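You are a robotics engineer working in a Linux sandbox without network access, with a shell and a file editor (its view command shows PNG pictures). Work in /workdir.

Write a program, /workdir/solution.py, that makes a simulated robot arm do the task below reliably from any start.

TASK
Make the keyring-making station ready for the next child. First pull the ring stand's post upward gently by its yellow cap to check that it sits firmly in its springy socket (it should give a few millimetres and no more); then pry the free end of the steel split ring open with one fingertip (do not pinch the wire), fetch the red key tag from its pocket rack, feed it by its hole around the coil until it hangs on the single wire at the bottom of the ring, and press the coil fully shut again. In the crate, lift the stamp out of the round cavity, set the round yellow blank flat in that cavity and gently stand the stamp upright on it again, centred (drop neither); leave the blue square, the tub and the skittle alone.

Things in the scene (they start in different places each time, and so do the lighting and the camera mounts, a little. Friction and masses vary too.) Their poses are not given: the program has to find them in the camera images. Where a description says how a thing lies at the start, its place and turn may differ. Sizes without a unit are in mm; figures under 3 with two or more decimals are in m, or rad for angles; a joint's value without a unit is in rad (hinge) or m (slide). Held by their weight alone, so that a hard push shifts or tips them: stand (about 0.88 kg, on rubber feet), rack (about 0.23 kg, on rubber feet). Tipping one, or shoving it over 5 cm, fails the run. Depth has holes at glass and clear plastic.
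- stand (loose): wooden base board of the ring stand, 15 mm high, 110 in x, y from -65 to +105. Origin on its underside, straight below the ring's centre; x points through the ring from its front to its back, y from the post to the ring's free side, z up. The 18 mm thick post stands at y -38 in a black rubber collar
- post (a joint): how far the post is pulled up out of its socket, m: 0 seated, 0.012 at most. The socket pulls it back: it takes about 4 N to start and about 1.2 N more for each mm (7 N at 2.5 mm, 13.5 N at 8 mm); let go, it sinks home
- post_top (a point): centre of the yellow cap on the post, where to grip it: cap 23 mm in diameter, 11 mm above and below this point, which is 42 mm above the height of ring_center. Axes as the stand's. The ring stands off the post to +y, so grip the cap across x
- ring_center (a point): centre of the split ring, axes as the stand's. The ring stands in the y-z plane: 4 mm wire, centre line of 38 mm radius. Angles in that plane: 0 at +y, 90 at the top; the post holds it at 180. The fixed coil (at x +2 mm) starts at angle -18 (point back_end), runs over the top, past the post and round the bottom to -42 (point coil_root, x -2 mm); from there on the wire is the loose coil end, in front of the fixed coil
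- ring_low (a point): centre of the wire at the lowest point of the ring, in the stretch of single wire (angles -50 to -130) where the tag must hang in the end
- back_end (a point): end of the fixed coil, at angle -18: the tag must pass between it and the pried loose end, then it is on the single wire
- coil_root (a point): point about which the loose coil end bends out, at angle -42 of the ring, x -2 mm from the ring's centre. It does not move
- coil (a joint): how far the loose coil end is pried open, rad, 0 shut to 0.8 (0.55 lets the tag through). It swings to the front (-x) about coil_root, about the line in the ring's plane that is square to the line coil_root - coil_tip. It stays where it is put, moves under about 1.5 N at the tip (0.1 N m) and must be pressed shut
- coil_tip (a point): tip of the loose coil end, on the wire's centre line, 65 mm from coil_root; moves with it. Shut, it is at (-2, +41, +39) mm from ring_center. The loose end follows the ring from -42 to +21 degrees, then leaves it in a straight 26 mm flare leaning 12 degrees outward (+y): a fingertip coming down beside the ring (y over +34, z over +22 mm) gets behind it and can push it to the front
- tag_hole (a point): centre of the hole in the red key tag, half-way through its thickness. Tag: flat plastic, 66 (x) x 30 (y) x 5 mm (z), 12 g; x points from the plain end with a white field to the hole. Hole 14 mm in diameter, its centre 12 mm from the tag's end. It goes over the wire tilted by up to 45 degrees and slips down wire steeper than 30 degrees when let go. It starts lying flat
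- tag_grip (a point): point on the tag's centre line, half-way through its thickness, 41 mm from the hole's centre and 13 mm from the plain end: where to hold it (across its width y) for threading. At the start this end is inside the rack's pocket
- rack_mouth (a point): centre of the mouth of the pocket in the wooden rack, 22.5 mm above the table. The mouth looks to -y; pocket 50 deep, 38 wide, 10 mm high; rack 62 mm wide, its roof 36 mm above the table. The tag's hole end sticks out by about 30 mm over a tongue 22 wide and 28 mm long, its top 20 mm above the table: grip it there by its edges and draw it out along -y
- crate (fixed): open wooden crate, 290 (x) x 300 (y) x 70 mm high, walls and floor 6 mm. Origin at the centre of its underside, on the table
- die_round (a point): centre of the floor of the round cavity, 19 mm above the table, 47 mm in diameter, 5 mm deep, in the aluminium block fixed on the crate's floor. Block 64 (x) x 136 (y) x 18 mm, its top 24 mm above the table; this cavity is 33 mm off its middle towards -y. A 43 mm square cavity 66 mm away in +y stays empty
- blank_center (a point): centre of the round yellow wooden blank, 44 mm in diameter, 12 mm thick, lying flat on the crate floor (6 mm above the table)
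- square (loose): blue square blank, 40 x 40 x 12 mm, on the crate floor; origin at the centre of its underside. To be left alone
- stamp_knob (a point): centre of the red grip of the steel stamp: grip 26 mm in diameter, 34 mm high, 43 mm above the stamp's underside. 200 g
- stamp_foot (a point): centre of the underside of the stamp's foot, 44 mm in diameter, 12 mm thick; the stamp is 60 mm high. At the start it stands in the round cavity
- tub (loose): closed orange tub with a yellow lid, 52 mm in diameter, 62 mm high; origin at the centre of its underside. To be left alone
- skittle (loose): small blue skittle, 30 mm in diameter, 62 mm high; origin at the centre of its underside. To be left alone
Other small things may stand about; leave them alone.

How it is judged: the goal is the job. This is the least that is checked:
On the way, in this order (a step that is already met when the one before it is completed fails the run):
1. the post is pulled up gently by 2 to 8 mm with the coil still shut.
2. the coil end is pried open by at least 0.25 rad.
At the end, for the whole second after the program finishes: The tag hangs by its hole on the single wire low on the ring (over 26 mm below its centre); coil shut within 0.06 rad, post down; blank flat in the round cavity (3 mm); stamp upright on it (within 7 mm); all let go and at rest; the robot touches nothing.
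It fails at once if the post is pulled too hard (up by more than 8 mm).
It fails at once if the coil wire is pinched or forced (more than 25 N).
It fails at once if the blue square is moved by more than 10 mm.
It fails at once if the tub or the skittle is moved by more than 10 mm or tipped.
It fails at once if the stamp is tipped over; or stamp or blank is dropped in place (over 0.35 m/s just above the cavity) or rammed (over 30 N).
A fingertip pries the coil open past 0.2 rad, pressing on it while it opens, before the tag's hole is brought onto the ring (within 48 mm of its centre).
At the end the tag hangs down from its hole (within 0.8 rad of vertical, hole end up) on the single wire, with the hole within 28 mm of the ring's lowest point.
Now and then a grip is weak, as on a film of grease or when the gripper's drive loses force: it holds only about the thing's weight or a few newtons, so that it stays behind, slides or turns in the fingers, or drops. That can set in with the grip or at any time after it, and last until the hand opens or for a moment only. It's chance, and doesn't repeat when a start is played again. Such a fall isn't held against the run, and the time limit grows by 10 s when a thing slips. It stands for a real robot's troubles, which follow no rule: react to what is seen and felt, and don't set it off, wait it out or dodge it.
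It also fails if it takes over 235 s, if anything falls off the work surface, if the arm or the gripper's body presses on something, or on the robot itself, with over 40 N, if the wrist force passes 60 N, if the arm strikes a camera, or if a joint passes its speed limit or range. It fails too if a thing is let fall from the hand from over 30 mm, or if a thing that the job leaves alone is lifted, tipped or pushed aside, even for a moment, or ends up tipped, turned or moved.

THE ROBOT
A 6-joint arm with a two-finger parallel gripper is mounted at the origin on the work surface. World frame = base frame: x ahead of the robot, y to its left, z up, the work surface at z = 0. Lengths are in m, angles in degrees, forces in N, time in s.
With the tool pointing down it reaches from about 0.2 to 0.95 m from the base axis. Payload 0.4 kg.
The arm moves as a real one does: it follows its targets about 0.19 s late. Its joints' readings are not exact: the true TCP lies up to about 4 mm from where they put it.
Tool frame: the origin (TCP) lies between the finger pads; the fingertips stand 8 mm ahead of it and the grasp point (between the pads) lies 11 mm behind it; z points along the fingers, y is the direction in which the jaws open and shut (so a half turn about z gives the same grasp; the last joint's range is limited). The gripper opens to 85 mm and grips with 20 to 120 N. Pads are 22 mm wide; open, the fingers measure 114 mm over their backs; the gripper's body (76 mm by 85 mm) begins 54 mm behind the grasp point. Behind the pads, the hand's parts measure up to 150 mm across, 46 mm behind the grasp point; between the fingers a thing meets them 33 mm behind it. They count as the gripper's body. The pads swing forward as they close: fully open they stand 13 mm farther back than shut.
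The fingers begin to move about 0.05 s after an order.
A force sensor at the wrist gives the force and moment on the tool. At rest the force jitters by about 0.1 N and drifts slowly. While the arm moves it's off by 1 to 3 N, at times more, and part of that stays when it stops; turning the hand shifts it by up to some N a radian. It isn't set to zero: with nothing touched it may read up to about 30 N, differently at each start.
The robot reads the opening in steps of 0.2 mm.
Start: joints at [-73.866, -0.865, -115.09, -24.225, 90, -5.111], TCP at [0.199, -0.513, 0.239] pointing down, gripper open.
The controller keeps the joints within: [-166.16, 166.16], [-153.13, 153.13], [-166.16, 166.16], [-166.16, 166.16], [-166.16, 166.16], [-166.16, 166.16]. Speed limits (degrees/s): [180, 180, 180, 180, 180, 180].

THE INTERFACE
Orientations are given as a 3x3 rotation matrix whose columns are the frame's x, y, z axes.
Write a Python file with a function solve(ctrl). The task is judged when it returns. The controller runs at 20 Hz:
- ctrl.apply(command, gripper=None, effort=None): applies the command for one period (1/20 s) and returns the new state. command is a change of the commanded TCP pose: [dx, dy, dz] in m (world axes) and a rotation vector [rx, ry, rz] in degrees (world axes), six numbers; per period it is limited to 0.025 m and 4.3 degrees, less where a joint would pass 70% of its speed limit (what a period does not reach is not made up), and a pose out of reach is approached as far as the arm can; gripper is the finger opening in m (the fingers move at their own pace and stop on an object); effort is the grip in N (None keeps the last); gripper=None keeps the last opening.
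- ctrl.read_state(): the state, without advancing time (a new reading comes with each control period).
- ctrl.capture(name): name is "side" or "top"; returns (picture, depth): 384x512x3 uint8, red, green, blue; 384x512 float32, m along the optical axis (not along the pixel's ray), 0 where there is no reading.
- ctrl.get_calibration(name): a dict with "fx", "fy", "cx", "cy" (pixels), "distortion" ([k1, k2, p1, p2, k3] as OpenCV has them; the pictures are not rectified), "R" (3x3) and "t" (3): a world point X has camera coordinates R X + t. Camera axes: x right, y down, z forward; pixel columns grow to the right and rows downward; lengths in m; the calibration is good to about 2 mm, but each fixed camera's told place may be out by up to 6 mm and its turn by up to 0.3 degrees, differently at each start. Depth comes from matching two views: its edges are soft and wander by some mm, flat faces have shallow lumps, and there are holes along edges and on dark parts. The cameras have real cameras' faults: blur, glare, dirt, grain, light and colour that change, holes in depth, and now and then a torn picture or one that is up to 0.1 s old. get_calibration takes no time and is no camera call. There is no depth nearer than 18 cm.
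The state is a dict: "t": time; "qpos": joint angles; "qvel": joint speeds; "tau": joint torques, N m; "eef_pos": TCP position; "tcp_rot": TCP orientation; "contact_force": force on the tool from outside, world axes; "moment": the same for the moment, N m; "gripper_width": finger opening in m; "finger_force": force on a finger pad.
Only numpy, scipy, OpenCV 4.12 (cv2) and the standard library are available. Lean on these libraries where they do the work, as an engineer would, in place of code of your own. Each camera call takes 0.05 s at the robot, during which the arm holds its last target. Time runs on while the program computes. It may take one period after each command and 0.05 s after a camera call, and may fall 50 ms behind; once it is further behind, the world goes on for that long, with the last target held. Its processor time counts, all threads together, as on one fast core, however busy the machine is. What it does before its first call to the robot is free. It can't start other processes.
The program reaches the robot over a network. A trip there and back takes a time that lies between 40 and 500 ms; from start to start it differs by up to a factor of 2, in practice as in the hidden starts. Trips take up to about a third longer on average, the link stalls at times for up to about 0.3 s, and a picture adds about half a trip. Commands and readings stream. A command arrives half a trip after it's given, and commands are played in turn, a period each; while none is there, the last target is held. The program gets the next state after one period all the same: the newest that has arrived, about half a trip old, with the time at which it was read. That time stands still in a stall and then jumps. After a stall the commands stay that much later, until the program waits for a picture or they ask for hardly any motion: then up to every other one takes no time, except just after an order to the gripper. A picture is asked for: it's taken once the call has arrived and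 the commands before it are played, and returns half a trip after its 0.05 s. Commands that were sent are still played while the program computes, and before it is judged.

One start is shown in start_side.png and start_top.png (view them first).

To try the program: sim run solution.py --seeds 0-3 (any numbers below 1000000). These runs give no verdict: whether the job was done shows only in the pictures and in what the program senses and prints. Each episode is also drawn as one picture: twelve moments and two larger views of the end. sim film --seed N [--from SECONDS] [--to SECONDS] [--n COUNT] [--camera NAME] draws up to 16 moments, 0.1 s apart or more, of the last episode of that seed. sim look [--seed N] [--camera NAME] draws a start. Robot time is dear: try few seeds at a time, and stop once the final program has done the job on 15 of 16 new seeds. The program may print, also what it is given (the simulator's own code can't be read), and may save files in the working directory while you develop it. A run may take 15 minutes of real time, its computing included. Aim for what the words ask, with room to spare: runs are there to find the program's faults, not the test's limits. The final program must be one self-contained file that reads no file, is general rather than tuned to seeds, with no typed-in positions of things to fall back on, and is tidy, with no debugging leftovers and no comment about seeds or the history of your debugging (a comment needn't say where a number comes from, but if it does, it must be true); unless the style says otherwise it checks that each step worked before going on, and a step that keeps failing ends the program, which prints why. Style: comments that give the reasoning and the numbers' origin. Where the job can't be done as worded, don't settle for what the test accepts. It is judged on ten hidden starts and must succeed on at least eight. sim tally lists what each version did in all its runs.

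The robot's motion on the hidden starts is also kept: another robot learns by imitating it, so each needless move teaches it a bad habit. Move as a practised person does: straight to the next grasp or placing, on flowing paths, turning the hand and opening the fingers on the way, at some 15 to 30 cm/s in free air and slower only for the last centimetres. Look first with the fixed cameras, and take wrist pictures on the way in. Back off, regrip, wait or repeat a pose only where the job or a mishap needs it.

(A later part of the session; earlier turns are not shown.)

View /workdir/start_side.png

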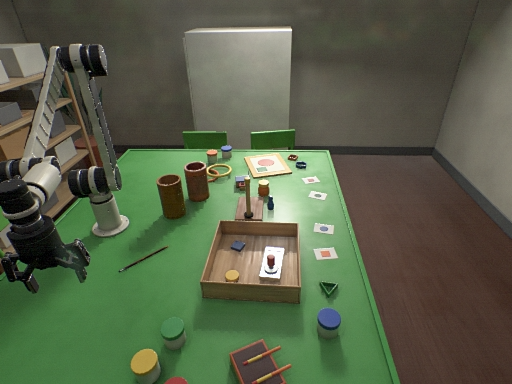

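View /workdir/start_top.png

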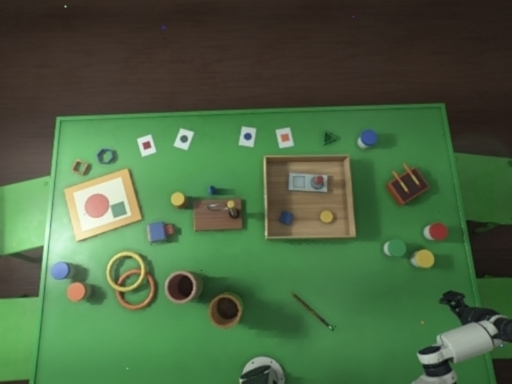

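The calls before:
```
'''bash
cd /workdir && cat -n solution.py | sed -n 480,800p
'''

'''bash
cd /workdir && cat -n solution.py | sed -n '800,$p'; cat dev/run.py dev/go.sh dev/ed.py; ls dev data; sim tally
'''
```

```text
   480	
   481	
   482	def hand_down(yaw):
   483	    return rot_z(yaw) @ np.diag([1.0, -1.0, -1.0])
   484	
   485	
   486	def tip_reach(width):
   487	    """How far the fingertips stand ahead of the TCP: 8 mm shut, 13 mm less when fully
   488	    open, and in between on the arc of a 57.5 mm link, which gives just that swing."""
   489	    return (8 - 57.2 + np.sqrt(57.5 ** 2 - (width / 2 - 5.5) ** 2)) * MM
   490	
   491	
   492	def tips_at(xy, height, width):
   493	    """The TCP of an upright hand whose fingertips are at `height` when open by `width`."""
   494	    return np.array([xy[0], xy[1], height * MM + tip_reach(width)])
   495	
   496	
   497	def hand_gap(points, xy, height, yaw, width):
   498	    """Least gap between `points` and an upright hand with its fingertips at `height`."""
   499	    x, y, above = Frame.level([xy[0], xy[1], yaw], height).local(points).T
   500	    gap_x = abs(x) - np.interp(above, [0, 30, 45, 65, 73], [11, 13, 20, 20, 39])
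   501	    gap_y = abs(y) - width / 2 - np.interp(above, [0, 30, 47], [14.5, 16, 32])
   502	    return np.min(np.maximum(np.maximum(gap_x, gap_y), -3 * above), initial=100)
   503	
   504	
   505	class Arm:
   506	    """The arm in camera coordinates."""
   507	
   508	    def __init__(self, ctrl):
   509	        self.ctrl = ctrl
   510	        self.log = [ctrl.read_state()]
   511	        self.target, self.rot = self.state["eef_pos"].copy(), self.state["tcp_rot"].copy()
   512	        self.error = np.zeros(3)        # camera coordinates minus the arm's own
   513	        self.way_out = []               # legs that begin the next move, so that the two flow together
   514	
   515	    @property
   516	    def state(self):
   517	        return self.log[-1]
   518	
   519	    @property
   520	    def pos(self):
   521	        """Where the TCP was last sent."""
   522	        return self.target + self.error
   523	
   524	    @property
   525	    def actual(self):
   526	        """Where the TCP was last reported."""
   527	        return self.state["eef_pos"] + self.error
   528	
   529	    @property
   530	    def width(self):
   531	        return self.state["gripper_width"] / MM
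   532	
   533	    def recent(self, key, count=3):
   534	        """The median of the last readings: play in the joints gives one-period spikes."""
   535	        return np.median([s[key] for s in self.log[-count:]], 0)
   536	
   537	    def side_force(self, tare, count=3):
   538	        """Force square to the fingers, from the moment. While the hand does not turn
   539	        this is good to about 0.1 N even in motion, unlike the force reading."""
   540	        return np.cross(self.recent("moment", count) - tare, self.rot[:, 2]) / SENSOR_LEVER
   541	
   542	    def step(self, pos=None, rot=None, width=None, effort=None):
   543	        target = self.target if pos is None else pos - self.error
   544	        rot = self.rot if rot is None else rot
   545	        turn = Rotation.from_matrix(rot @ self.rot.T).as_rotvec(degrees=True)
   546	        self.log.append(self.ctrl.apply(np.r_[target - self.target, turn],
   547	                                        gripper=None if width is None else width * MM, effort=effort))
   548	        self.target, self.rot = target, rot
   549	
   550	    def wait(self, seconds, until=lambda: False):
   551	        for _ in range(round(seconds / DT)):
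   552	            if until():
   553	                return True
   554	            self.step()
   555	        return until()
   556	
   557	    def settle(self, within=0.4):
   558	        self.wait(1.5, lambda: np.linalg.norm(self.actual - self.pos) < within * MM)
   559	
   560	    def adopt_reading(self):
   561	        """Commands are changes of a pose that is never told. It is a few mm off the first
   562	        reading, but equals the reading once the arm has moved and come to rest."""
   563	        def at_rest():
   564	            old, new = self.log[-4], self.state
   565	            return new["t"] > old["t"] + 2 * DT and np.linalg.norm(new["eef_pos"] - old["eef_pos"]) < 0.2 * MM
   566	
   567	        self.wait(2, at_rest)
   568	        self.target, self.rot = self.state["eef_pos"].copy(), self.state["tcp_rot"].copy()
   569	
   570	    def move(self, *legs, blend=0.4, until=lambda: False):
   571	        """Follow the legs, with corners and changes of speed rounded over `blend` seconds.
   572	        True if `until` cut the move short."""
   573	        legs, self.way_out = [*self.way_out, *legs], []
   574	        points, rots, times, widths = [self.pos], [self.rot], [0.0], {}
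   575	        for leg in legs:
   576	            rot = rots[-1] if leg.rot is None else leg.rot
   577	            if leg.width is not None:
   578	                widths[int((times[-1] + blend / 2) / DT) if times[-1] else 0] = leg.width
   579	            turn = np.degrees(Rotation.from_matrix(rot @ rots[-1].T).magnitude())
   580	            times.append(times[-1] + max(np.linalg.norm(leg.pos - points[-1]) / leg.speed, turn / TURN_RATE, 1e-3))
   581	            points.append(leg.pos)
   582	            rots.append(rot)
   583	        window = np.hanning(round(blend / DT) + 2)[1:-1]
   584	        t = np.clip(np.arange(2 - len(window), np.ceil(times[-1] / DT) + len(window)) * DT, 0, times[-1])
   585	        quats = Slerp(times, Rotation.from_matrix(rots))(t).as_quat()
   586	        quats[1:] *= np.cumprod(np.sign((quats[1:] * quats[:-1]).sum(1)))[:, None]
   587	        tracks = [np.interp(t, times, c) for c in np.transpose(points)] + list(quats.T)
   588	        path = np.transpose([np.convolve(c, window / window.sum(), "valid") for c in tracks])
   589	        for k, (pos, rot) in enumerate(zip(path[:, :3], Rotation.from_quat(path[:, 3:]).as_matrix())):
   590	            self.step(pos, rot, widths.get(k))
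   591	            if until():
   592	                return True
   593	        return False
   594	
   595	    def open(self, width):
   596	        self.step(width=width)
   597	        self.wait(1.5, lambda: self.width > width - 2)
   598	
   599	    def grip(self, size, effort):
   600	        """Close on a thing `size` wide; True if it is there. The fingers are sent well
   601	        past that size, so that their opening shows at once if the thing is lost."""
   602	        first = len(self.log)
   603	
   604	        def stopped():
   605	            recent = self.log[max(first, len(self.log) - 3):]
   606	            return len(recent) == 3 and all(s["finger_force"] > effort / 2 for s in recent)
   607	
   608	        self.step(width=size - 12, effort=effort)
   609	        self.wait(1.2, lambda: stopped() or self.width < size - 8)
   610	        return self.holds(size)
   611	
   612	    def holds(self, size):
   613	        return size - 5 < self.width < size + 3     # squeezing takes up to 3 mm off the reading
   614	
   615	    def centre_on(self, size):
   616	        """Close slowly until one pad touches an upright round thing. The opening then tells
   617	        how far the hand is off its centre, which corrects the hand and `error` alike."""
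   618	        tare, jaws = self.recent("moment", 5), self.rot[:, 1]
   619	        for width in np.arange(min(self.width, size + 11), size - 2, -0.7):
   620	            self.step(width=width)
   621	            if self.state["finger_force"] > 0.1:
   622	                break
   623	        else:
   624	            if not self.wait(0.5, lambda: self.state["finger_force"] > 0.1):
   625	                return
   626	        spare = max(self.recent("gripper_width", 2) / MM - size, 0)
   627	        side = np.clip(self.side_force(tare, 1) @ jaws / self.state["finger_force"], -1, 1)    # 0 if both touch
   628	        shift = side * spare / 2 * MM * jaws
   629	        self.error -= shift
   630	        self.move(Leg(self.pos + shift, speed=0.015, width=size + 1.5), blend=0.15)
   631	        self.settle(0.6)
   632	
   633	    def touch_down(self, lowest, lead=1.3):
   634	        """Lower until something is felt, at most to z = `lowest`; True if it was.
   635	        The arm gives only 1 mm for 12 N (measured), so the target is never more than
   636	        `lead` below the last reading: that bounds the force however late readings are."""
   637	        forces = [s["contact_force"][2] for s in self.log[-3:]]
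   638	        for _ in range(240):
   639	            z = max(self.pos[2] - lead / 4 * MM, self.actual[2] - lead * MM, lowest)
   640	            self.step(np.r_[self.pos[:2], min(z, self.pos[2])])
   641	            forces.append(self.state["contact_force"][2])
   642	            if min(forces[-2:]) - np.median(forces[-24:-3]) > 2.5:
   643	                self.step(np.r_[self.pos[:2], self.actual[2]])
   644	                return True
   645	            if self.actual[2] < lowest + 0.2 * MM:
   646	                break
   647	        return False
   648	
   649	
   650	# ------------------------------------------------------------------ the job
   651	
   652	# The tag's way along the wire, by distance from the tip, worked out on a model of tag,
   653	# ring, hand and arm. Pitch (hole end up) keeps the tag near square to the leaning wire
   654	# and the hand clear of the tip; more of it would swing the wrist down to the height of
   655	# tall things on the table. At the fixed coil's end the hole is drawn back so that the rim
   656	# passes midway through the gap. Then the tag rolls with the ring and swings outward,
   657	# which lowers it towards the way it will hang.
   658	THREADING = np.array([
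   659	    # along, pitch, roll, swing, hole off the wire in x and y
   660	    (0, 26, 8, 0, 0, 0),
   661	    (26, 26, 8, 0, 0, 0.5),
   662	    (40, 26, 8, 0, -0.3, 0),
   663	    (49, 26, 8, 0, -2, -0.7),
   664	    (56, 26, 8, 0, -2.5, -1),
   665	    (61, 23, 18, -10, -1.5, -0.3),
   666	    (69, 15, 31, -32, -0.7, -0.3),
   667	    (82, 4, 45, -48, 0, 0)])
   668	PAST_GAP, THREADED = THREADING[4, 0], THREADING[-1, 0]
   669	TAG_GRIP = 44       # from the hole to the pads: the farthest at which they stay nearly whole on the tag
   670	# Where the hole is then seen: the hand's place as the camera has it differs a little when tilted.
   671	TAG_GRIP_SEEN = 40
   672	PAD_Y = 42          # a 22 mm pad here covers the flare and passes the fixed coil
   673	CLEAR_OF_POST = 215     # TCP height for crossing the stand
   674	CLEAR_OF_STAMP = 88     # TCP height for crossing the crate: the parked stamp is 66 high
   675	
   676	
   677	class Job:
   678	    def __init__(self, ctrl):
   679	        self.arm, self.camera = Arm(ctrl), Camera(ctrl, "top")
   680	        for attempt in range(TRIES):
   681	            self.scene = self.camera.look(6)
   682	            try:
   683	                self.stand, self.rack = find_stand(self.scene), find_rack(self.scene)
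   684	                self.crate = find_crate(self.scene)
   685	                self.die = find_die(self.scene, self.crate)
   686	                self.blank = find_blank(self.scene, self.crate)
   687	                break
   688	            except Stuck:
   689	                if attempt == TRIES - 1:
   690	                    raise
   691	        self.across_ring = hand_down(self.stand.yaw - np.pi / 2)
   692	        self.coil = OPEN_ANGLE
   693	
   694	    def run(self):
   695	        self.check_post()
   696	        self.pry_coil()
   697	        self.hang_tag()
   698	        self.shut_coil()
   699	        view = self.load_die()
   700	        if not tag_hangs(view, self.stand):
   701	            raise Stuck("the tag is no longer seen on the ring")
   702	
   703	    def look_from(self, xy, height):
   704	        """Rise, take the arm out of the camera's way, and look."""
   705	        arm = self.arm
   706	        start = arm.way_out[-1].pos if arm.way_out else arm.pos
   707	        arm.move(Leg(np.r_[start[:2], max(start[2], height * MM)]), Leg(np.r_[xy[:2], height * MM]))
   708	        arm.settle(3)
   709	        return self.camera.look(4)
   710	
   711	    # ---- the post
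   712	
   713	    def check_post(self):
   714	        arm = self.arm
   715	        arm.move(Leg(self.stand.at(0, -38, 85), self.across_ring, width=46))
   716	        arm.adopt_reading()
   717	        # Whole, the wrist's cap shows a radius of 21 mm; if holes keep eating into it, less must do.
   718	        for count, least_radius in ((2, 19), (4, 18), (4, 13)):
   719	            error = wrist_error(self.camera.look(count), arm.state, least_radius)
   720	            if error is not None:
   721	                arm.error = error
   722	                break
   723	        else:
   724	            raise Stuck("the camera does not show the wrist where the joints put it")
   725	        for _ in range(TRIES + 1):
   726	            grip = tips_at(self.stand.at(0, -38, 0), RING_HEIGHT + 33, CAP)
   727	            arm.move(Leg(grip, self.across_ring, 0.1, CAP + 12))
   728	            arm.settle()
   729	            pulled = self.pull_post()
   730	            arm.open(46)
   731	            if pulled:
   732	                return
   733	            print("The cap slipped before the post had given; gripping it again.")
   734	        raise Stuck("the post's cap keeps slipping out of the grip")
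   735	
   736	    def pull_post(self):
   737	        """Pull until the force shows that the post is up by about 3 mm. Travel alone would
   738	        mislead, as the stand begins to rock at 6 N (measured); but travel stops at 7 mm,
   739	        so that the post can never pass 8."""
   740	        arm = self.arm
   741	        arm.wait(0.15)
   742	        tare = arm.recent("contact_force", 4)[2]
   743	        arm.centre_on(CAP)
   744	        start = arm.pos
   745	        if not arm.grip(CAP, 40):
   746	            return False
   747	        first = len(arm.log)
   748	
   749	        def pull():
   750	            return tare - arm.recent("contact_force")[2]
   751	
   752	        if not arm.move(Leg(start + 4.5 * MM * UP, speed=0.006), Leg(start + 7 * MM * UP, speed=0.0015),
   753	                        blend=0.1, until=lambda: pull() > 7.2):
   754	            arm.wait(0.5, lambda: pull() > 7.2)
   755	        arm.wait(0.2)
   756	        # Down again by feel: had the cap slid, going back all the way would press on the post.
   757	        arm.move(Leg(start, speed=0.008), blend=0.1, until=lambda: pull() < 3)
   758	        arm.wait(1, lambda: pull() < 3.5)
   759	        held = tare - np.convolve([s["contact_force"][2] for s in arm.log[first:]], np.ones(6) / 6, "valid").min()
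   760	        self.note("held", (held, *(arm.actual - start)[:2]))
   761	        self.stand.origin[:2] += (arm.actual - start)[:2]       # the lightened stand follows the hand a little
   762	        return held > 6.8       # 2.3 mm
   763	
   764	    # ---- the coil
   765	
   766	    def fingertip(self, x, z, side, width):
   767	        """The TCP that puts the bottom edge of the rear (side 1) or front (-1) pad at x, z of the ring."""
   768	        return tips_at(self.stand.at(x - side * width / 2, PAD_Y, 0), RING_HEIGHT + z, width)
   769	
   770	    def pry_coil(self):
   771	        """Slide along the ring with the fingers astride it; the rear one then pushes the flare
   772	        along its own arc. The front one stays well away, so that the wire is never pinched."""
   773	        arm, width = self.arm, 66
   774	        for below_tip in (9, 11, 13):
   775	            spot = along_wire(wire_line(0), below_tip) + [2, 0, 0]      # on the wire's back
   776	            arc = [bent(spot, angle)[[0, 2]] for angle in np.linspace(0, OPEN_ANGLE, 9)]
   777	            x, z = arc[0]
   778	            if arm.way_out:     # coming back for another push
   779	                arm.way_out.append(Leg(self.fingertip(x + 11, z + 20, 1, width), speed=0.1))
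   780	            arm.move(Leg(self.fingertip(x + 11, z + 1, 1, width) - self.stand.vector(0, 8, 0), speed=0.15, width=width),
   781	                     Leg(self.fingertip(x + 4, z, 1, width), speed=0.04),
   782	                     *[Leg(self.fingertip(*point, 1, width), speed=0.03) for point in arc], blend=0.3)
   783	            arm.settle()
   784	            pushed = min(s["finger_force"] for s in arm.log[-10:]) > 0.3      # it reads half the 1.8 N on one pad
   785	            self.note("pried", arm.state["finger_force"])
   786	            arm.way_out = [Leg(arm.pos + self.stand.vector(5, 0, 2), speed=0.025),
   787	                           Leg(arm.pos + self.stand.vector(6, 5, 30), speed=0.14)]
   788	            if pushed:
   789	                return
   790	            print("The fingertip lost the coil's end; pushing again lower down.")
   791	        raise Stuck("the coil's end does not stay on the fingertip")
   792	
   793	    def shut_coil(self):
   794	        """The front finger pushes the tip back along its arc until the stop is felt.
   795	        The hand is open wide enough for the rear finger to stay behind the ring."""
   796	        arm, width = self.arm, 80
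   797	        for _ in range(TRIES):
   798	            arc = [bent(COIL_TIP, angle)[[0, 2]] - [2, 9] for angle in np.linspace(self.coil, 0, 9)]
   799	            (x, z), (shut_x, shut_z) = arc[0], arc[-1]
   800	            beside = self.fingertip(x - 10, z + 3, -1, width)
```

```text
   800	            beside = self.fingertip(x - 10, z + 3, -1, width)
   801	            last_stretch, sliding = self.stand.local(self.fingertip(shut_x - 8, shut_z, -1, width))[0], []
   802	
   803	            def at_stop():
   804	                # The push doubles at the stop (measured) before the stand would rock back.
   805	                force = arm.recent("finger_force", 2)
   806	                if self.stand.local(arm.actual)[0] < last_stretch:
   807	                    sliding.append(force)
   808	                    return False
   809	                return force > max(1.45 * np.median(sliding[-6:] or [0]), 1.1)
   810	
   811	            arm.move(Leg(beside + self.stand.vector(-8, 42, 10), self.across_ring, 0.16, width),
   812	                     Leg(beside + self.stand.vector(0, 20, 0), speed=0.12), Leg(beside, speed=0.07),
   813	                     Leg(self.fingertip(x - 3, z, -1, width), speed=0.025), blend=0.3)
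   814	            shut = arm.move(*[Leg(self.fingertip(*point, -1, width), speed=0.035) for point in arc[:-1]],
   815	                            Leg(self.fingertip(shut_x - 2, shut_z, -1, width), speed=0.02),
   816	                            Leg(self.fingertip(shut_x + 6, shut_z, -1, width), speed=0.005),
   817	                            blend=0.25, until=at_stop) or arm.wait(0.5, at_stop)
   818	            self.note("shut", (shut, self.stand.local(arm.actual)[0] - last_stretch - 8, arm.state["finger_force"]))
   819	            arm.way_out = [Leg(arm.pos + self.stand.vector(-6, 0, 0), speed=0.025),
   820	                           Leg(np.r_[arm.pos[:2], CLEAR_OF_POST * MM] + self.stand.vector(-8, 0, 0), speed=0.18)]
   821	            if shut:
   822	                return
   823	            print("The coil's stop was not felt; looking and pressing again.")
   824	            self.refit_stand(self.look_from(self.crate.origin, CLEAR_OF_POST))
   825	            arm.way_out = [Leg(np.r_[self.stand.at(-35, 85, 0)[:2], CLEAR_OF_POST * MM], self.across_ring)]
   826	        raise Stuck("the coil does not press shut")
   827	
   828	    def refit_stand(self, view):
   829	        """The stand may have slid by some mm, but it turns by less than one look can tell."""
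   830	        seen = fit_stand(view, [*self.stand.origin[:2], self.stand.yaw])
   831	        turn = wrap(seen.yaw - self.stand.yaw)
   832	        self.note("moved", (*self.stand.local(seen.origin)[:2] * MM, np.degrees(turn)))
   833	        self.stand = Frame(seen.origin, rot_z(seen.yaw - np.clip(turn / 2, -0.015, 0.015)))
   834	
   835	    # ---- the tag
   836	
   837	    def hang_tag(self):
   838	        arm, view = self.arm, None
   839	        for _ in range(ROUNDS):
   840	            try:
   841	                self.fetch_tag(view)
   842	                self.thread_tag()
   843	                if tag_hangs(self.camera.look(2), self.stand):
   844	                    return
   845	                raise Mishap("the tag is not seen hanging")
   846	            except Mishap as what:
   847	                print(f"Mishap: {what}; looking for it.")
   848	            # Out to the front first: the coil's end may be between the fingers.
   849	            if arm.rot[2, 2] > -0.99:
   850	                arm.way_out = [Leg(arm.pos - 30 * MM * arm.rot[:, 2], speed=0.1, width=46)]
   851	                arm.way_out.append(Leg(np.r_[self.stand.at(-90, 70, 0)[:2], CLEAR_OF_POST * MM], hand_down(0)))
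   852	            else:
   853	                arm.way_out = [Leg(np.r_[arm.pos[:2], 100 * MM], speed=0.2),
   854	                               Leg(np.r_[arm.pos[:2], CLEAR_OF_POST * MM], hand_down(0), width=46)]
   855	            view = self.look_from(self.crate.origin, CLEAR_OF_POST)
   856	            self.refit_stand(view)
   857	            arm.way_out = [Leg(np.r_[self.stand.at(-70, 85, 0)[:2], CLEAR_OF_POST * MM])]
   858	            if tag_hangs(view, self.stand):
   859	                return
   860	        raise Stuck("the tag could not be brought onto the ring")
   861	
   862	    def fetch_tag(self, view):
   863	        """End with the tag held by its plain end. `view` is a fresh look after a mishap."""
   864	        out = 30 if view is None else tag_in_rack(view, self.scene, self.rack)
   865	        if out is not None:
   866	            self.draw_tag(out)
   867	            return
   868	        found = find_loose_tag(view, self.scene, self.stand)
   869	        if found is None:
   870	            raise Stuck("the tag is neither in its rack, low on the ring, nor lying near the stand")
   871	        tag, slope = found
   872	        base = tag.origin[2] / MM
   873	        flat = abs(slope) < 4.5 and min(abs(base), abs(base - 15)) < 3.5
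   874	        if flat:
   875	            base = 0 if base < 7 else 15        # on the table or on the stand's board
   876	        x, y, _ = np.moveaxis(tag.local(view.points), -1, 0)
   877	        others = view.near(tag.origin, 150) & (view.smooth > base + 8) & ((abs(x + 21) > 38) | (abs(y) > 20))
   878	        points = np.vstack([view.points[others], self.stand.at(wire_line(self.coil)),
   879	                            self.stand.at(ring_arc(-18, 250, 2))])
   880	        # The last joint cannot point the hand's x axis back at the robot.
   881	        ahead = abs(wrap(tag.yaw - np.arctan2(tag.origin[1], tag.origin[0]) / 2)) < np.radians(135)
   882	        self.note("loose", (*tag.origin, np.degrees(tag.yaw), slope, flat, ahead))
   883	        if flat and ahead and hand_gap(points, tag.at(-TAG_GRIP, 0, 0), base, tag.yaw, 44) > 2:
   884	            self.take_tag(tips_at(tag.at(-TAG_GRIP, 0, 0), base + 1.2, TAG_WIDTH), tag.yaw, 50)
   885	            return
   886	
   887	        # It lies awkwardly: pick it up wherever there is room and lay it out afresh.
   888	        def height(x):
   889	            return base + 1.2 if flat else max(base + slope * (x + 21) / 36, 1.2)
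   890	
   891	        gap, x = max((min(hand_gap(points, tag.at(x, 0, 0), height(x), tag.yaw, 44), 8) - abs(x + 21) / 10, x)
   892	                     for x in range(-48, 7, 6))
   893	        if gap < -3:
   894	            raise Stuck("the tag has fallen where the fingers cannot reach it")
   895	        yaw = tag.yaw if ahead else tag.yaw + np.pi
   896	        self.take_tag(tips_at(tag.at(x, 0, 0), height(x), TAG_WIDTH), yaw, 30)
   897	        spot = self.free_spot(self.arm.pos, (0, 0))
   898	        self.arm.move(Leg(self.arm.pos + 25 * MM * UP, speed=0.1),
   899	                      Leg(tips_at(spot, max(height(x) + 25, 45), TAG_WIDTH), hand_down(0 if ahead else np.pi / 2), 0.15))
   900	        self.lay_tag(spot, 18)
   901	        raise Mishap("the tag lay awkwardly and was laid out afresh")
   902	
   903	    def take_tag(self, grip, yaw, effort):
   904	        arm = self.arm
   905	        start = arm.way_out[-1].pos
   906	        arm.move(Leg(np.r_[(start[:2] + 3 * grip[:2]) / 4, start[2] - 15 * MM], hand_down(yaw), width=TAG_WIDTH + 12),
   907	                 Leg(grip + 70 * MM * UP), Leg(grip + 18 * MM * UP, speed=0.18), Leg(grip, speed=0.05))
   908	        arm.settle()
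   909	        if not arm.grip(TAG_WIDTH, effort):
   910	            arm.open(44)
   911	            raise Mishap("the fingers did not find the tag")
   912	
   913	    def free_spot(self, start, tail):
   914	        """Bare table near `start` and on the way to the ring, with room for the hand
   915	        there and `tail` from there: 48 mm from low things, 80 mm from tall ones."""
   916	        view = self.scene
   917	        spots = start[:2] + np.mgrid[-22:23, -22:23].reshape(2, -1).T * 10 * MM
   918	        short = np.zeros(len(spots))
   919	        for height, room in ((6, 48), (45, 80)):
   920	            things = cKDTree(view.points[view.near(start, 380) & (view.smooth > height)][:, :2])
   921	            for place in (spots, spots + tail):
   922	                short = np.maximum(short, room * MM - things.query(place)[0])
   923	        way = np.linalg.norm(spots - start[:2], axis=1) + np.linalg.norm(spots - self.stand.at(-130, 38, 0)[:2], axis=1) / 2
   924	        return spots[np.argmin(way + 10 * short)]
   925	
   926	    def lay_tag(self, spot, feel_from):
   927	        """Lower the held tag onto the table, by feel from the height `feel_from`, and let go.
   928	        Returns the fingertips' height at the touch."""
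   929	        arm, table = self.arm, tips_at(spot, 0, TAG_WIDTH)
   930	        arm.move(Leg(table + feel_from * MM * UP, speed=NEAR), until=lambda: not arm.holds(TAG_WIDTH))
   931	        arm.settle(1)
   932	        held = arm.holds(TAG_WIDTH)
   933	        if held:
   934	            arm.touch_down(table[2] - 2.5 * MM, 1.3 if feel_from < 5 else 2.5)
   935	        height = (arm.actual[2] - table[2]) / MM
   936	        arm.open(TAG_WIDTH + 10)
   937	        if not held:
   938	            raise Mishap("the tag slipped out of the fingers")
   939	        return height
   940	
   941	    def draw_tag(self, out):
   942	        """Draw the tag, which sticks out by `out`, from the rack by its hole end, lay it on
   943	        the table and take it again by its plain end. The fingertips reach 2 mm below
   944	        the tag, so that they meet the table first and tell its height."""
   945	        arm, rack = self.arm, self.rack
   946	        grip = tips_at(rack.at(0, 14 - out, 0), 18, TAG_WIDTH)
   947	        tail = rack.vector(0, TAG_GRIP - 2, 0)
   948	        drawn = grip + rack.vector(0, out - 74, 1)
   949	        spot = self.free_spot(drawn, tail[:2])
   950	        self.take_tag(grip, rack.yaw - np.pi / 2, 30)
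   951	        arm.way_out = [Leg(grip + rack.vector(0, -5, 1), speed=0.04), Leg(drawn, speed=0.08),
   952	                       Leg(drawn + rack.vector(0, -4, 8), speed=0.08), Leg(tips_at(spot, 28, TAG_WIDTH), speed=0.16)]
   953	        height = self.lay_tag(spot, 3)
   954	        self.note("touch", height)
   955	        if abs(height) < 2:
   956	            arm.error[2] -= (height - 0.3) * MM     # the squeezing fingers' tips dip by about 0.3 mm
   957	        again = tips_at(spot, 0.8, TAG_WIDTH) + tail
   958	        arm.move(Leg(arm.pos + rack.vector(0, 6, 3), speed=0.05), Leg(again + rack.vector(0, -6, 2.5), speed=0.09),
   959	                 Leg(again, speed=0.03), blend=0.3)
   960	        arm.settle()
   961	        if not arm.grip(TAG_WIDTH, 50):
   962	            arm.open(44)
   963	            raise Mishap("the fingers did not find the tag")
   964	
   965	    def threading_pose(self, distance, hole):
   966	        """The hand's pose with the hole, which is at `hole` in the hand, `distance` along the wire."""
   967	        pitch, roll, swing, x, y = (np.interp(distance, THREADING[:, 0], c) for c in THREADING.T[1:])
   968	        tag = Rotation.from_euler("XYZ", [-roll, -pitch, swing], degrees=True).as_matrix()
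   969	        rot = self.stand.rot @ tag @ hand_down(0)
   970	        return self.stand.at(along_wire(wire_line(self.coil), distance) + tag @ [x, y, 0]) - rot @ hole, rot
   971	
   972	    def thread_tag(self):
   973	        arm = self.arm
   974	        hole = np.array([TAG_GRIP_SEEN * MM, 0, tip_reach(TAG_WIDTH) - 2 * MM])
   975	        spot = arm.pos[:2]
   976	        arm.way_out = [Leg(arm.pos + 50 * MM * UP, speed=0.15)]
   977	        # Should the tip miss the hole, the next tries aim a little to either side.
   978	        for attempt, aim in enumerate([(0, 0, 0), (3, 0, 0), (-3, 0, 0), (0, 3, 0), (0, -3, 0)]):
   979	            # Short of the tip the camera sees the tag, the wire and the stand's board at once.
   980	            pos, rot = self.threading_pose(-14, hole)
   981	            if arm.move(Leg(pos + self.stand.vector(-35, 0, 6), rot), until=lambda: not arm.holds(TAG_WIDTH)):
   982	                raise Mishap("the tag slipped out of the fingers")
   983	            arm.settle()
   984	            view = self.camera.look(4)
   985	            self.refit_stand(view)
   986	            shift = held_tag_shift(view, Frame(arm.actual + rot @ hole, rot @ hand_down(0)))
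   987	            self.note("tag", (np.nan if shift is None else shift, coil_angle(view, self.stand) or np.nan))
   988	            if shift is None:
   989	                break
   990	            if attempt:     # the last try may have pushed the coil's end
   991	                self.coil = max(coil_angle(view, self.stand) or self.coil, OPEN_ANGLE)
   992	            if self.feed(hole + [shift * MM, 0, 0], rot @ aim * MM):
   993	                arm.open(46)
   994	                arm.move(Leg(arm.pos - 25 * MM * arm.rot[:, 2], speed=0.08))
   995	                return
   996	            print("The tag did not run along the wire; backing out for another try.")
   997	        spot = self.free_spot(np.r_[spot, 0], (0, 0))
   998	        # A tag that has turned in the fingers may hang 55 mm below them.
   999	        arm.way_out = [Leg(tips_at(spot, 95, TAG_WIDTH), hand_down(self.stand.yaw), 0.2)]
  1000	        self.lay_tag(spot, 58)
  1001	        raise Mishap("the tag did not sit right in the fingers")
  1002	
  1003	    def feed(self, hole, offset):
  1004	        """Take the hole over the tip and round to the single wire, and rest its rim there.
  1005	        If that fails, back out the same way and return False."""
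  1006	        arm = self.arm
  1007	        moment, force = arm.recent("moment"), arm.recent("contact_force")
  1008	
  1009	        def leg(distance, speed):
  1010	            pos, rot = self.threading_pose(distance, hole)
  1011	            return Leg(pos + offset, rot, speed)
  1012	
  1013	        arm.move(leg(-20, NEAR), leg(-9, 0.02), blend=0.3)
  1014	        distance = -9
  1015	        while distance < THREADED and np.linalg.norm(arm.recent("contact_force") - force) < 6:
  1016	            if not arm.holds(TAG_WIDTH):
  1017	                raise Mishap("the tag slipped out of the fingers")
  1018	            speed = np.interp(distance, [0, 8, 42, 50, 62], [12, 22, 22, 11, 14])
  1019	            # Up to the gap the hand does not turn, so that a rub on either wire is felt: give way to it.
  1020	            side = arm.side_force(moment, 2) if distance < PAST_GAP + 2 else np.zeros(3)
  1021	            if np.linalg.norm(side) > 0.4:
  1022	                offset = offset + side / np.linalg.norm(side) * 4 * MM * DT
  1023	                speed /= 2
  1024	            distance = min(distance + speed * DT, THREADED)
  1025	            arm.step(*leg(distance, 0)[:2])
  1026	        self.note("fed", (distance, *offset))
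  1027	        if distance == THREADED:
  1028	            # Feeling the rim come to rest on the wire proves that the wire is through the hole.
  1029	            arm.settle(1)
  1030	            moment, along = arm.recent("moment"), arm.rot[:, 0]
  1031	            start = arm.pos
  1032	
  1033	            def rests():
  1034	                return arm.side_force(moment, 2) @ along > 0.35
  1035	
  1036	            if arm.move(Leg(start - 2.5 * MM * along, speed=0.015), Leg(start - 9 * MM * along, speed=0.005),
  1037	                        blend=0.1, until=rests) or arm.wait(0.4, rests):
  1038	                self.note("rests", (start - arm.actual) @ along)
  1039	                return True
  1040	        arm.move(*[leg(d, 0.02) for d in np.arange(distance, -15, -2)], blend=0.2)
  1041	        return False
  1042	
  1043	    # ---- the die
  1044	
  1045	    def load_die(self):
  1046	        """Returns the last look, which shows the stamp standing on the blank."""
  1047	        arm, cavity = self.arm, self.die.origin[:2]
  1048	        view, stamp, blank, seated = self.scene, (cavity, CAVITY), self.blank, False
  1049	        first_xy, first_level = find_stamp(view, self.crate)    # later looks are compared with this one
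  1050	        arm.way_out.append(Leg(np.r_[self.stand.at(-8, -80, 0)[:2], CLEAR_OF_POST * MM]))
  1051	        for _ in range(ROUNDS):
  1052	            try:
  1053	                yaw, park = self.plan_crate(view, None if seated else blank, stamp)
  1054	                if not seated:
  1055	                    if stamp[1] != FLOOR or park is not stamp[0]:
  1056	                        self.move_stamp(stamp, (park, FLOOR), yaw)
  1057	                        stamp = park, FLOOR
  1058	                    self.seat_blank(blank, yaw)
  1059	                    seated = True
  1060	                self.move_stamp(stamp, (cavity, ON_BLANK), yaw)
  1061	            except Mishap as what:
  1062	                print(f"Mishap: {what}; looking for it.")
  1063	            view = self.look_from(self.crate.at(-20, -170, 0), 150)
  1064	            xy, level = find_stamp(view, self.crate)
  1065	            xy, level = xy + cavity - first_xy, level + CAVITY - first_level
  1066	            off_centre = np.linalg.norm(xy - cavity) / MM
  1067	            self.note("stamp seen", (off_centre, level, *(xy - cavity)))
  1068	            if seated and off_centre < 5 and abs(level - ON_BLANK) < 3.5:
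  1069	                return view
  1070	            if off_centre < 12 and level > ON_BLANK + 3.5:
  1071	                seated = False      # the blank is riding on the cavity's rim
  1072	                blank = cavity, CAVITY
  1073	            elif not seated:
  1074	                blank = find_blank(view, self.crate)
  1075	                if blank[1] != FLOOR and np.linalg.norm(blank[0] - cavity) < 15 * MM:
  1076	                    blank = blank[0], CAVITY
  1077	            stamp = xy, min((FLOOR, CAVITY, BLOCK_TOP, ON_BLANK), key=lambda rest: abs(rest - level))
  1078	        raise Stuck("the blank and the stamp could not be put in place")
  1079	
  1080	    def plan_crate(self, view, blank, stamp):
  1081	        """One turn of the hand with room at every grip, and a place to stand the stamp meanwhile."""
  1082	        cavity = self.die.origin[:2]
  1083	        solid = view.near(self.crate.origin, 260) & (view.smooth > 13) & (abs(view.z - 60) < 47)
  1084	        solid &= ~(view.near(stamp[0], 30) & (view.z > stamp[1] + 8))
  1085	        points = view.points[solid]
  1086	        grips = [(points[points[:, 2] > (stamp[1] + 25) * MM], stamp[0], stamp[1] + 33, KNOB + 16)]
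  1087	        if blank is not None:
  1088	            others = view.points[solid & ~view.near(blank[0], 29) & (view.z > blank[1] + 9)]
  1089	            grips += [(others, blank[0], blank[1] + 6.5, BLANK_SIZE + 14),
  1090	                      (others[others[:, 2] > 32 * MM], cavity, CAVITY + 6.5, BLANK_SIZE + 10)]
  1091	        turns = np.radians(np.arange(-45, 121, 15))
  1092	        yaws = self.stand.yaw - np.pi / 2 + turns
  1093	        room = np.array([min(hand_gap(*grip[:3], yaw, grip[3]) for grip in grips) for yaw in yaws])
  1094	        yaw = yaws[np.argmax(np.minimum(room, 12) - 2 * abs(turns))]
  1095	        if blank is None:
  1096	            return yaw, None
  1097	
  1098	        def gap_to_blank(spot):
  1099	            knob = np.array([[*spot, (FLOOR + 60) * MM]])
  1100	            return min(hand_gap(knob, p, 12, yaw, BLANK_SIZE + 14) for p in np.linspace(blank[0], cavity, 6)) - 22
  1101	
  1102	        if stamp[1] == FLOOR and gap_to_blank(stamp[0]) > 3:
  1103	            return yaw, stamp[0]
  1104	        spots = self.crate.at([(x, y, 0) for x in range(-108, 109, 6) for y in range(-114, 115, 6)])[:, :2]
  1105	        foot_room = cKDTree(points[:, :2]).query(spots)[0] / MM - 22
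  1106	        walls = points[points[:, 2] > 30 * MM]
  1107	        costs = {k: np.linalg.norm(spots[k] - cavity) / MM - 15 * min(
  1108	            foot_room[k], gap_to_blank(spots[k]), hand_gap(walls, spots[k], FLOOR + 33, yaw, KNOB + 16), 12)
  1109	            for k in np.flatnonzero(foot_room > 4)}
  1110	        if not costs:
  1111	            raise Stuck("the crate has no room to stand the stamp in")
  1112	        park = spots[min(costs, key=costs.get)]
  1113	        self.note("plan", (np.degrees(yaw), room.max(), min(costs.values()), *self.die.local(np.r_[park, 0])[:2]))
  1114	        return yaw, park
  1115	
  1116	    def reach_into_crate(self, grip, yaw, width):
  1117	        arm = self.arm
  1118	        start = arm.way_out[-1].pos if arm.way_out else arm.pos
  1119	        over = max(CLEAR_OF_STAMP * MM, grip[2] + 25 * MM, (start[2] + grip[2]) / 2)
  1120	        arm.move(Leg(np.r_[grip[:2], over], hand_down(yaw), width=width), Leg(grip + 16 * MM * UP, speed=0.16),
  1121	                 Leg(grip, speed=0.05))
  1122	        arm.settle()
  1123	
  1124	    def let_go(self, width):
  1125	        arm = self.arm
  1126	        arm.open(width)
  1127	        arm.way_out = [Leg(np.r_[arm.pos[:2], max(CLEAR_OF_STAMP * MM, arm.pos[2] + 35 * MM)], speed=0.16)]
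  1128	
  1129	    def carry(self, name, size, above, high):
  1130	        """Lift the gripped thing to z = `high`, take it across and lower it to `above`.
  1131	        If it has slid down and catches on something, put it back where it came from."""
  1132	        arm = self.arm
  1133	        start, tare = arm.pos, self.free_moment
  1134	        if arm.move(Leg(start + 7 * MM * UP, speed=0.03), Leg(np.r_[start[:2], high], speed=0.1),
  1135	                    Leg(np.r_[above[:2], high], speed=0.15), Leg(above, speed=0.05), blend=0.35,
  1136	                    until=lambda: not arm.holds(size) or (arm.actual[2] > start[2] + 6 * MM
  1137	                                                          and np.linalg.norm(arm.side_force(tare)) > 1.2)):
  1138	            if arm.holds(size):
  1139	                arm.move(Leg(np.r_[start[:2], arm.pos[2]], speed=0.08), blend=0.2)
  1140	                arm.settle(1)
  1141	                arm.touch_down(start[2] - 2 * MM)
  1142	            self.let_go(size + 16)
  1143	            raise Mishap(f"the {name} slipped in the fingers")
  1144	        arm.settle(0.5)
  1145	
  1146	    def take_in_crate(self, name, size, effort, centre=False):
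  1147	        arm = self.arm
  1148	        self.free_moment = arm.recent("moment")
  1149	        if centre:
  1150	            arm.centre_on(size)
  1151	        if not arm.grip(size, effort):
  1152	            self.let_go(size + 16)
  1153	            raise Mishap(f"the fingers did not find the {name}")
  1154	
  1155	    def move_stamp(self, source, goal, yaw):
  1156	        """The pads hold the upper 27 mm of the knob. It is carried low, so that a slip is a short fall."""
  1157	        arm = self.arm
  1158	        grip, down = (tips_at(xy, level + 33, KNOB) for xy, level in (source, goal))
  1159	        # Standing in the cavity, the stamp marks the cavity's centre for the arm.
  1160	        marks_cavity = source[1] == CAVITY
  1161	        self.reach_into_crate(grip, yaw, KNOB + (12 if marks_cavity else 16))
  1162	        self.take_in_crate("stamp", KNOB, 40, marks_cavity)
  1163	        high = tips_at(goal[0], max(source[1], goal[1], BLOCK_TOP) + 12 + 33, KNOB)[2]
  1164	        self.carry("stamp", KNOB, down + 7 * MM * UP, high)
  1165	        stood = arm.holds(KNOB) and arm.touch_down(down[2] - 3 * MM)
  1166	        self.note("stood", (stood, arm.actual[2] - down[2]))
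  1167	        self.let_go(KNOB + 16)
  1168	        if not stood:
  1169	            raise Mishap("the stamp was not felt to touch down")
  1170	
  1171	    def seat_blank(self, blank, yaw):
  1172	        """The pads hold the blank's upper 5.5 mm and so stay above the block when it is home.
  1173	        It has 1.5 mm of play, about twice the camera's error. If it lands on the rim,
  1174	        the moment tells on which side, and it is moved away from that side."""
  1175	        arm = self.arm
  1176	        self.reach_into_crate(tips_at(blank[0], blank[1] + 6.5, BLANK_SIZE), yaw, BLANK_SIZE + 14)
  1177	        self.take_in_crate("blank", BLANK_SIZE, 50)
  1178	        home = tips_at(self.die.origin, CAVITY + 6.5, BLANK_SIZE)
  1179	        self.carry("blank", BLANK_SIZE, home + 7 * MM * UP, home[2] + 17 * MM)
  1180	        for _ in range(8):
  1181	            force, moment = arm.recent("contact_force"), arm.recent("moment")
  1182	            if not arm.holds(BLANK_SIZE) or not arm.touch_down(home[2] - 1.2 * MM):
  1183	                break
  1184	            self.note("seat", arm.actual[2] - home[2])
  1185	            if arm.actual[2] < home[2] + 1.3 * MM:
  1186	                self.let_go(BLANK_SIZE + 10)
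  1187	                return
  1188	            arm.wait(0.2)
  1189	            push = arm.recent("contact_force", 5) - force
  1190	            tilt = arm.recent("moment", 5) - moment - np.cross(SENSOR_LEVER * arm.rot[:, 2], push)
  1191	            # The jaws centre the blank between them, so most of the error lies along the pads.
  1192	            side = np.cross(UP, tilt) @ arm.rot * [1, 0.5, 0]
  1193	            home = home - 1.6 * MM * arm.rot @ side / np.linalg.norm(side)
  1194	            arm.move(Leg(np.r_[arm.pos[:2], home[2] + 6 * MM], speed=0.012), Leg(home + 6.5 * MM * UP, speed=0.01), blend=0.2)
  1195	            arm.settle(0.5)
  1196	        self.let_go(BLANK_SIZE + 14)
  1197	        raise Mishap("the blank was not felt to go home")
  1198	
  1199	    def note(self, *a):
  1200	        pass
  1201	
  1202	
  1203	def solve(ctrl):
  1204	    try:
  1205	        Job(ctrl).run()
  1206	        print("The station is ready.")
  1207	    except Stuck as why:
  1208	        print(f"Stopped: {why}.")
import sys;sys.path[:0]=['/workdir/dev','/workdir']
import numpy as np, solution as S
from rec import Rec
np.set_printoptions(precision=4,suppress=True)
def solve(ctrl):
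    c=Rec(ctrl)
    def note(self,k,v=None):
        c.note(k,v); c.note('_'+k,dict(error=self.arm.error.copy(),stand=np.r_[self.stand.origin[:2],self.stand.yaw],hole=np.array(getattr(self,'hole',0)),rack=np.r_[self.rack.origin[:2],self.rack.yaw]))
        if v is not None: print('%.1f'%self.arm.state['t'],k,np.round(v,4))
    S.Job.note=note
    try: S.solve(c)
    finally: c.dump()
#!/bin/bash
# go.sh program seeds prefix [--film]
cd /workdir; sim run $1 --seeds $2 $4 > /tmp/o.txt; grep -v '/workdir/data/g_' /tmp/o.txt
python3 - <<P
import re,os
for b in re.split(r'(?m)^(?=seed \d+: )',open('/tmp/o.txt').read()):
    s=re.match(r'seed (\d+)',b);f=re.search(r'/workdir/data/g_\d+.pkl',b)
    if s and f and os.path.exists(f[0]): os.rename(f[0],'/workdir/data/$3%s.pkl'%s[1])
P
class Ed:
    def __init__(e,f='/workdir/solution.py'): e.f=f;e.s=open(f).read()
    def sub(e,a,b): assert e.s.count(a)==1,(a,e.s.count(a));e.s=e.s.replace(a,b)
    def rep(e,a,b,new): i=e.s.index(a);j=e.s.index(b,i);e.s=e.s[:i]+new+e.s[j:]
    def save(e): open(e.f,'w').write(e.s)
data:
c1.pkl
c2.pkl
c3.pkl
c4.pkl
c5.pkl
c6.pkl
ex1.pkl
p0.pkl
p2.pkl
p3.pkl
p4.pkl
p5.pkl
r1.pkl
r6.pkl
r7.pkl
r8.pkl
r9.pkl
s0.pkl
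s1.pkl
s10.pkl
s11.pkl
s2.pkl
s3.pkl
s4.pkl
s5.pkl
s6.pkl
s7.pkl
s8.pkl
s9.pkl

dev:
audit.py
caps.py
common.py
core.py
ed.py
ex1.py
ex2.py
fake.py
geo.py
go.sh
grab.py
per.py
pl.py
pl2.py
rec.py
run.py
runp.py
t1.py
t10.py
t11.py
t2.py
t3.py
t4.py
t5.py
t6.py
t7.py
t8.py
t9.py
v1.py
version 1, dev/grab.py: 2 runs, on seeds 0-1; peak wrist force 0 N, highest fall 0 mm, largest shift of a thing to be left alone 0 mm
version 2, dev/grab.py: 10 runs, on seeds 2-11; peak wrist force 0 N, highest fall 0 mm, largest shift of a thing to be left alone 0 mm
version 3, dev/ex1.py: 1 runs, on seeds 0; peak wrist force 22 N, highest fall 0 mm, largest shift of a thing to be left alone 0 mm
version 4, dev/ex2.py: 6 runs, on seeds 1-6; peak wrist force 11 N, highest fall 0 mm, largest shift of a thing to be left alone 0 mm
version 5, dev/run.py: 1 runs, on seeds 1; peak wrist force 14 N, highest fall 1 mm, largest shift of a thing to be left alone 0 mm
version 6, dev/runp.py: 3 runs, on seeds 0,2-3; peak wrist force 14 N, highest fall 1 mm, largest shift of a thing to be left alone 0 mm
version 7, dev/runp.py: 4 runs, on seeds 0,2,4-5; peak wrist force 13 N, highest fall 1 mm, largest shift of a thing to be left alone 0 mm
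version 8, dev/run.py: 8 runs, on seeds 6-9; peak wrist force 15 N, highest fall 1 mm, largest shift of a thing to be left alone 0 mm
The program as it stands hasn't run.
```

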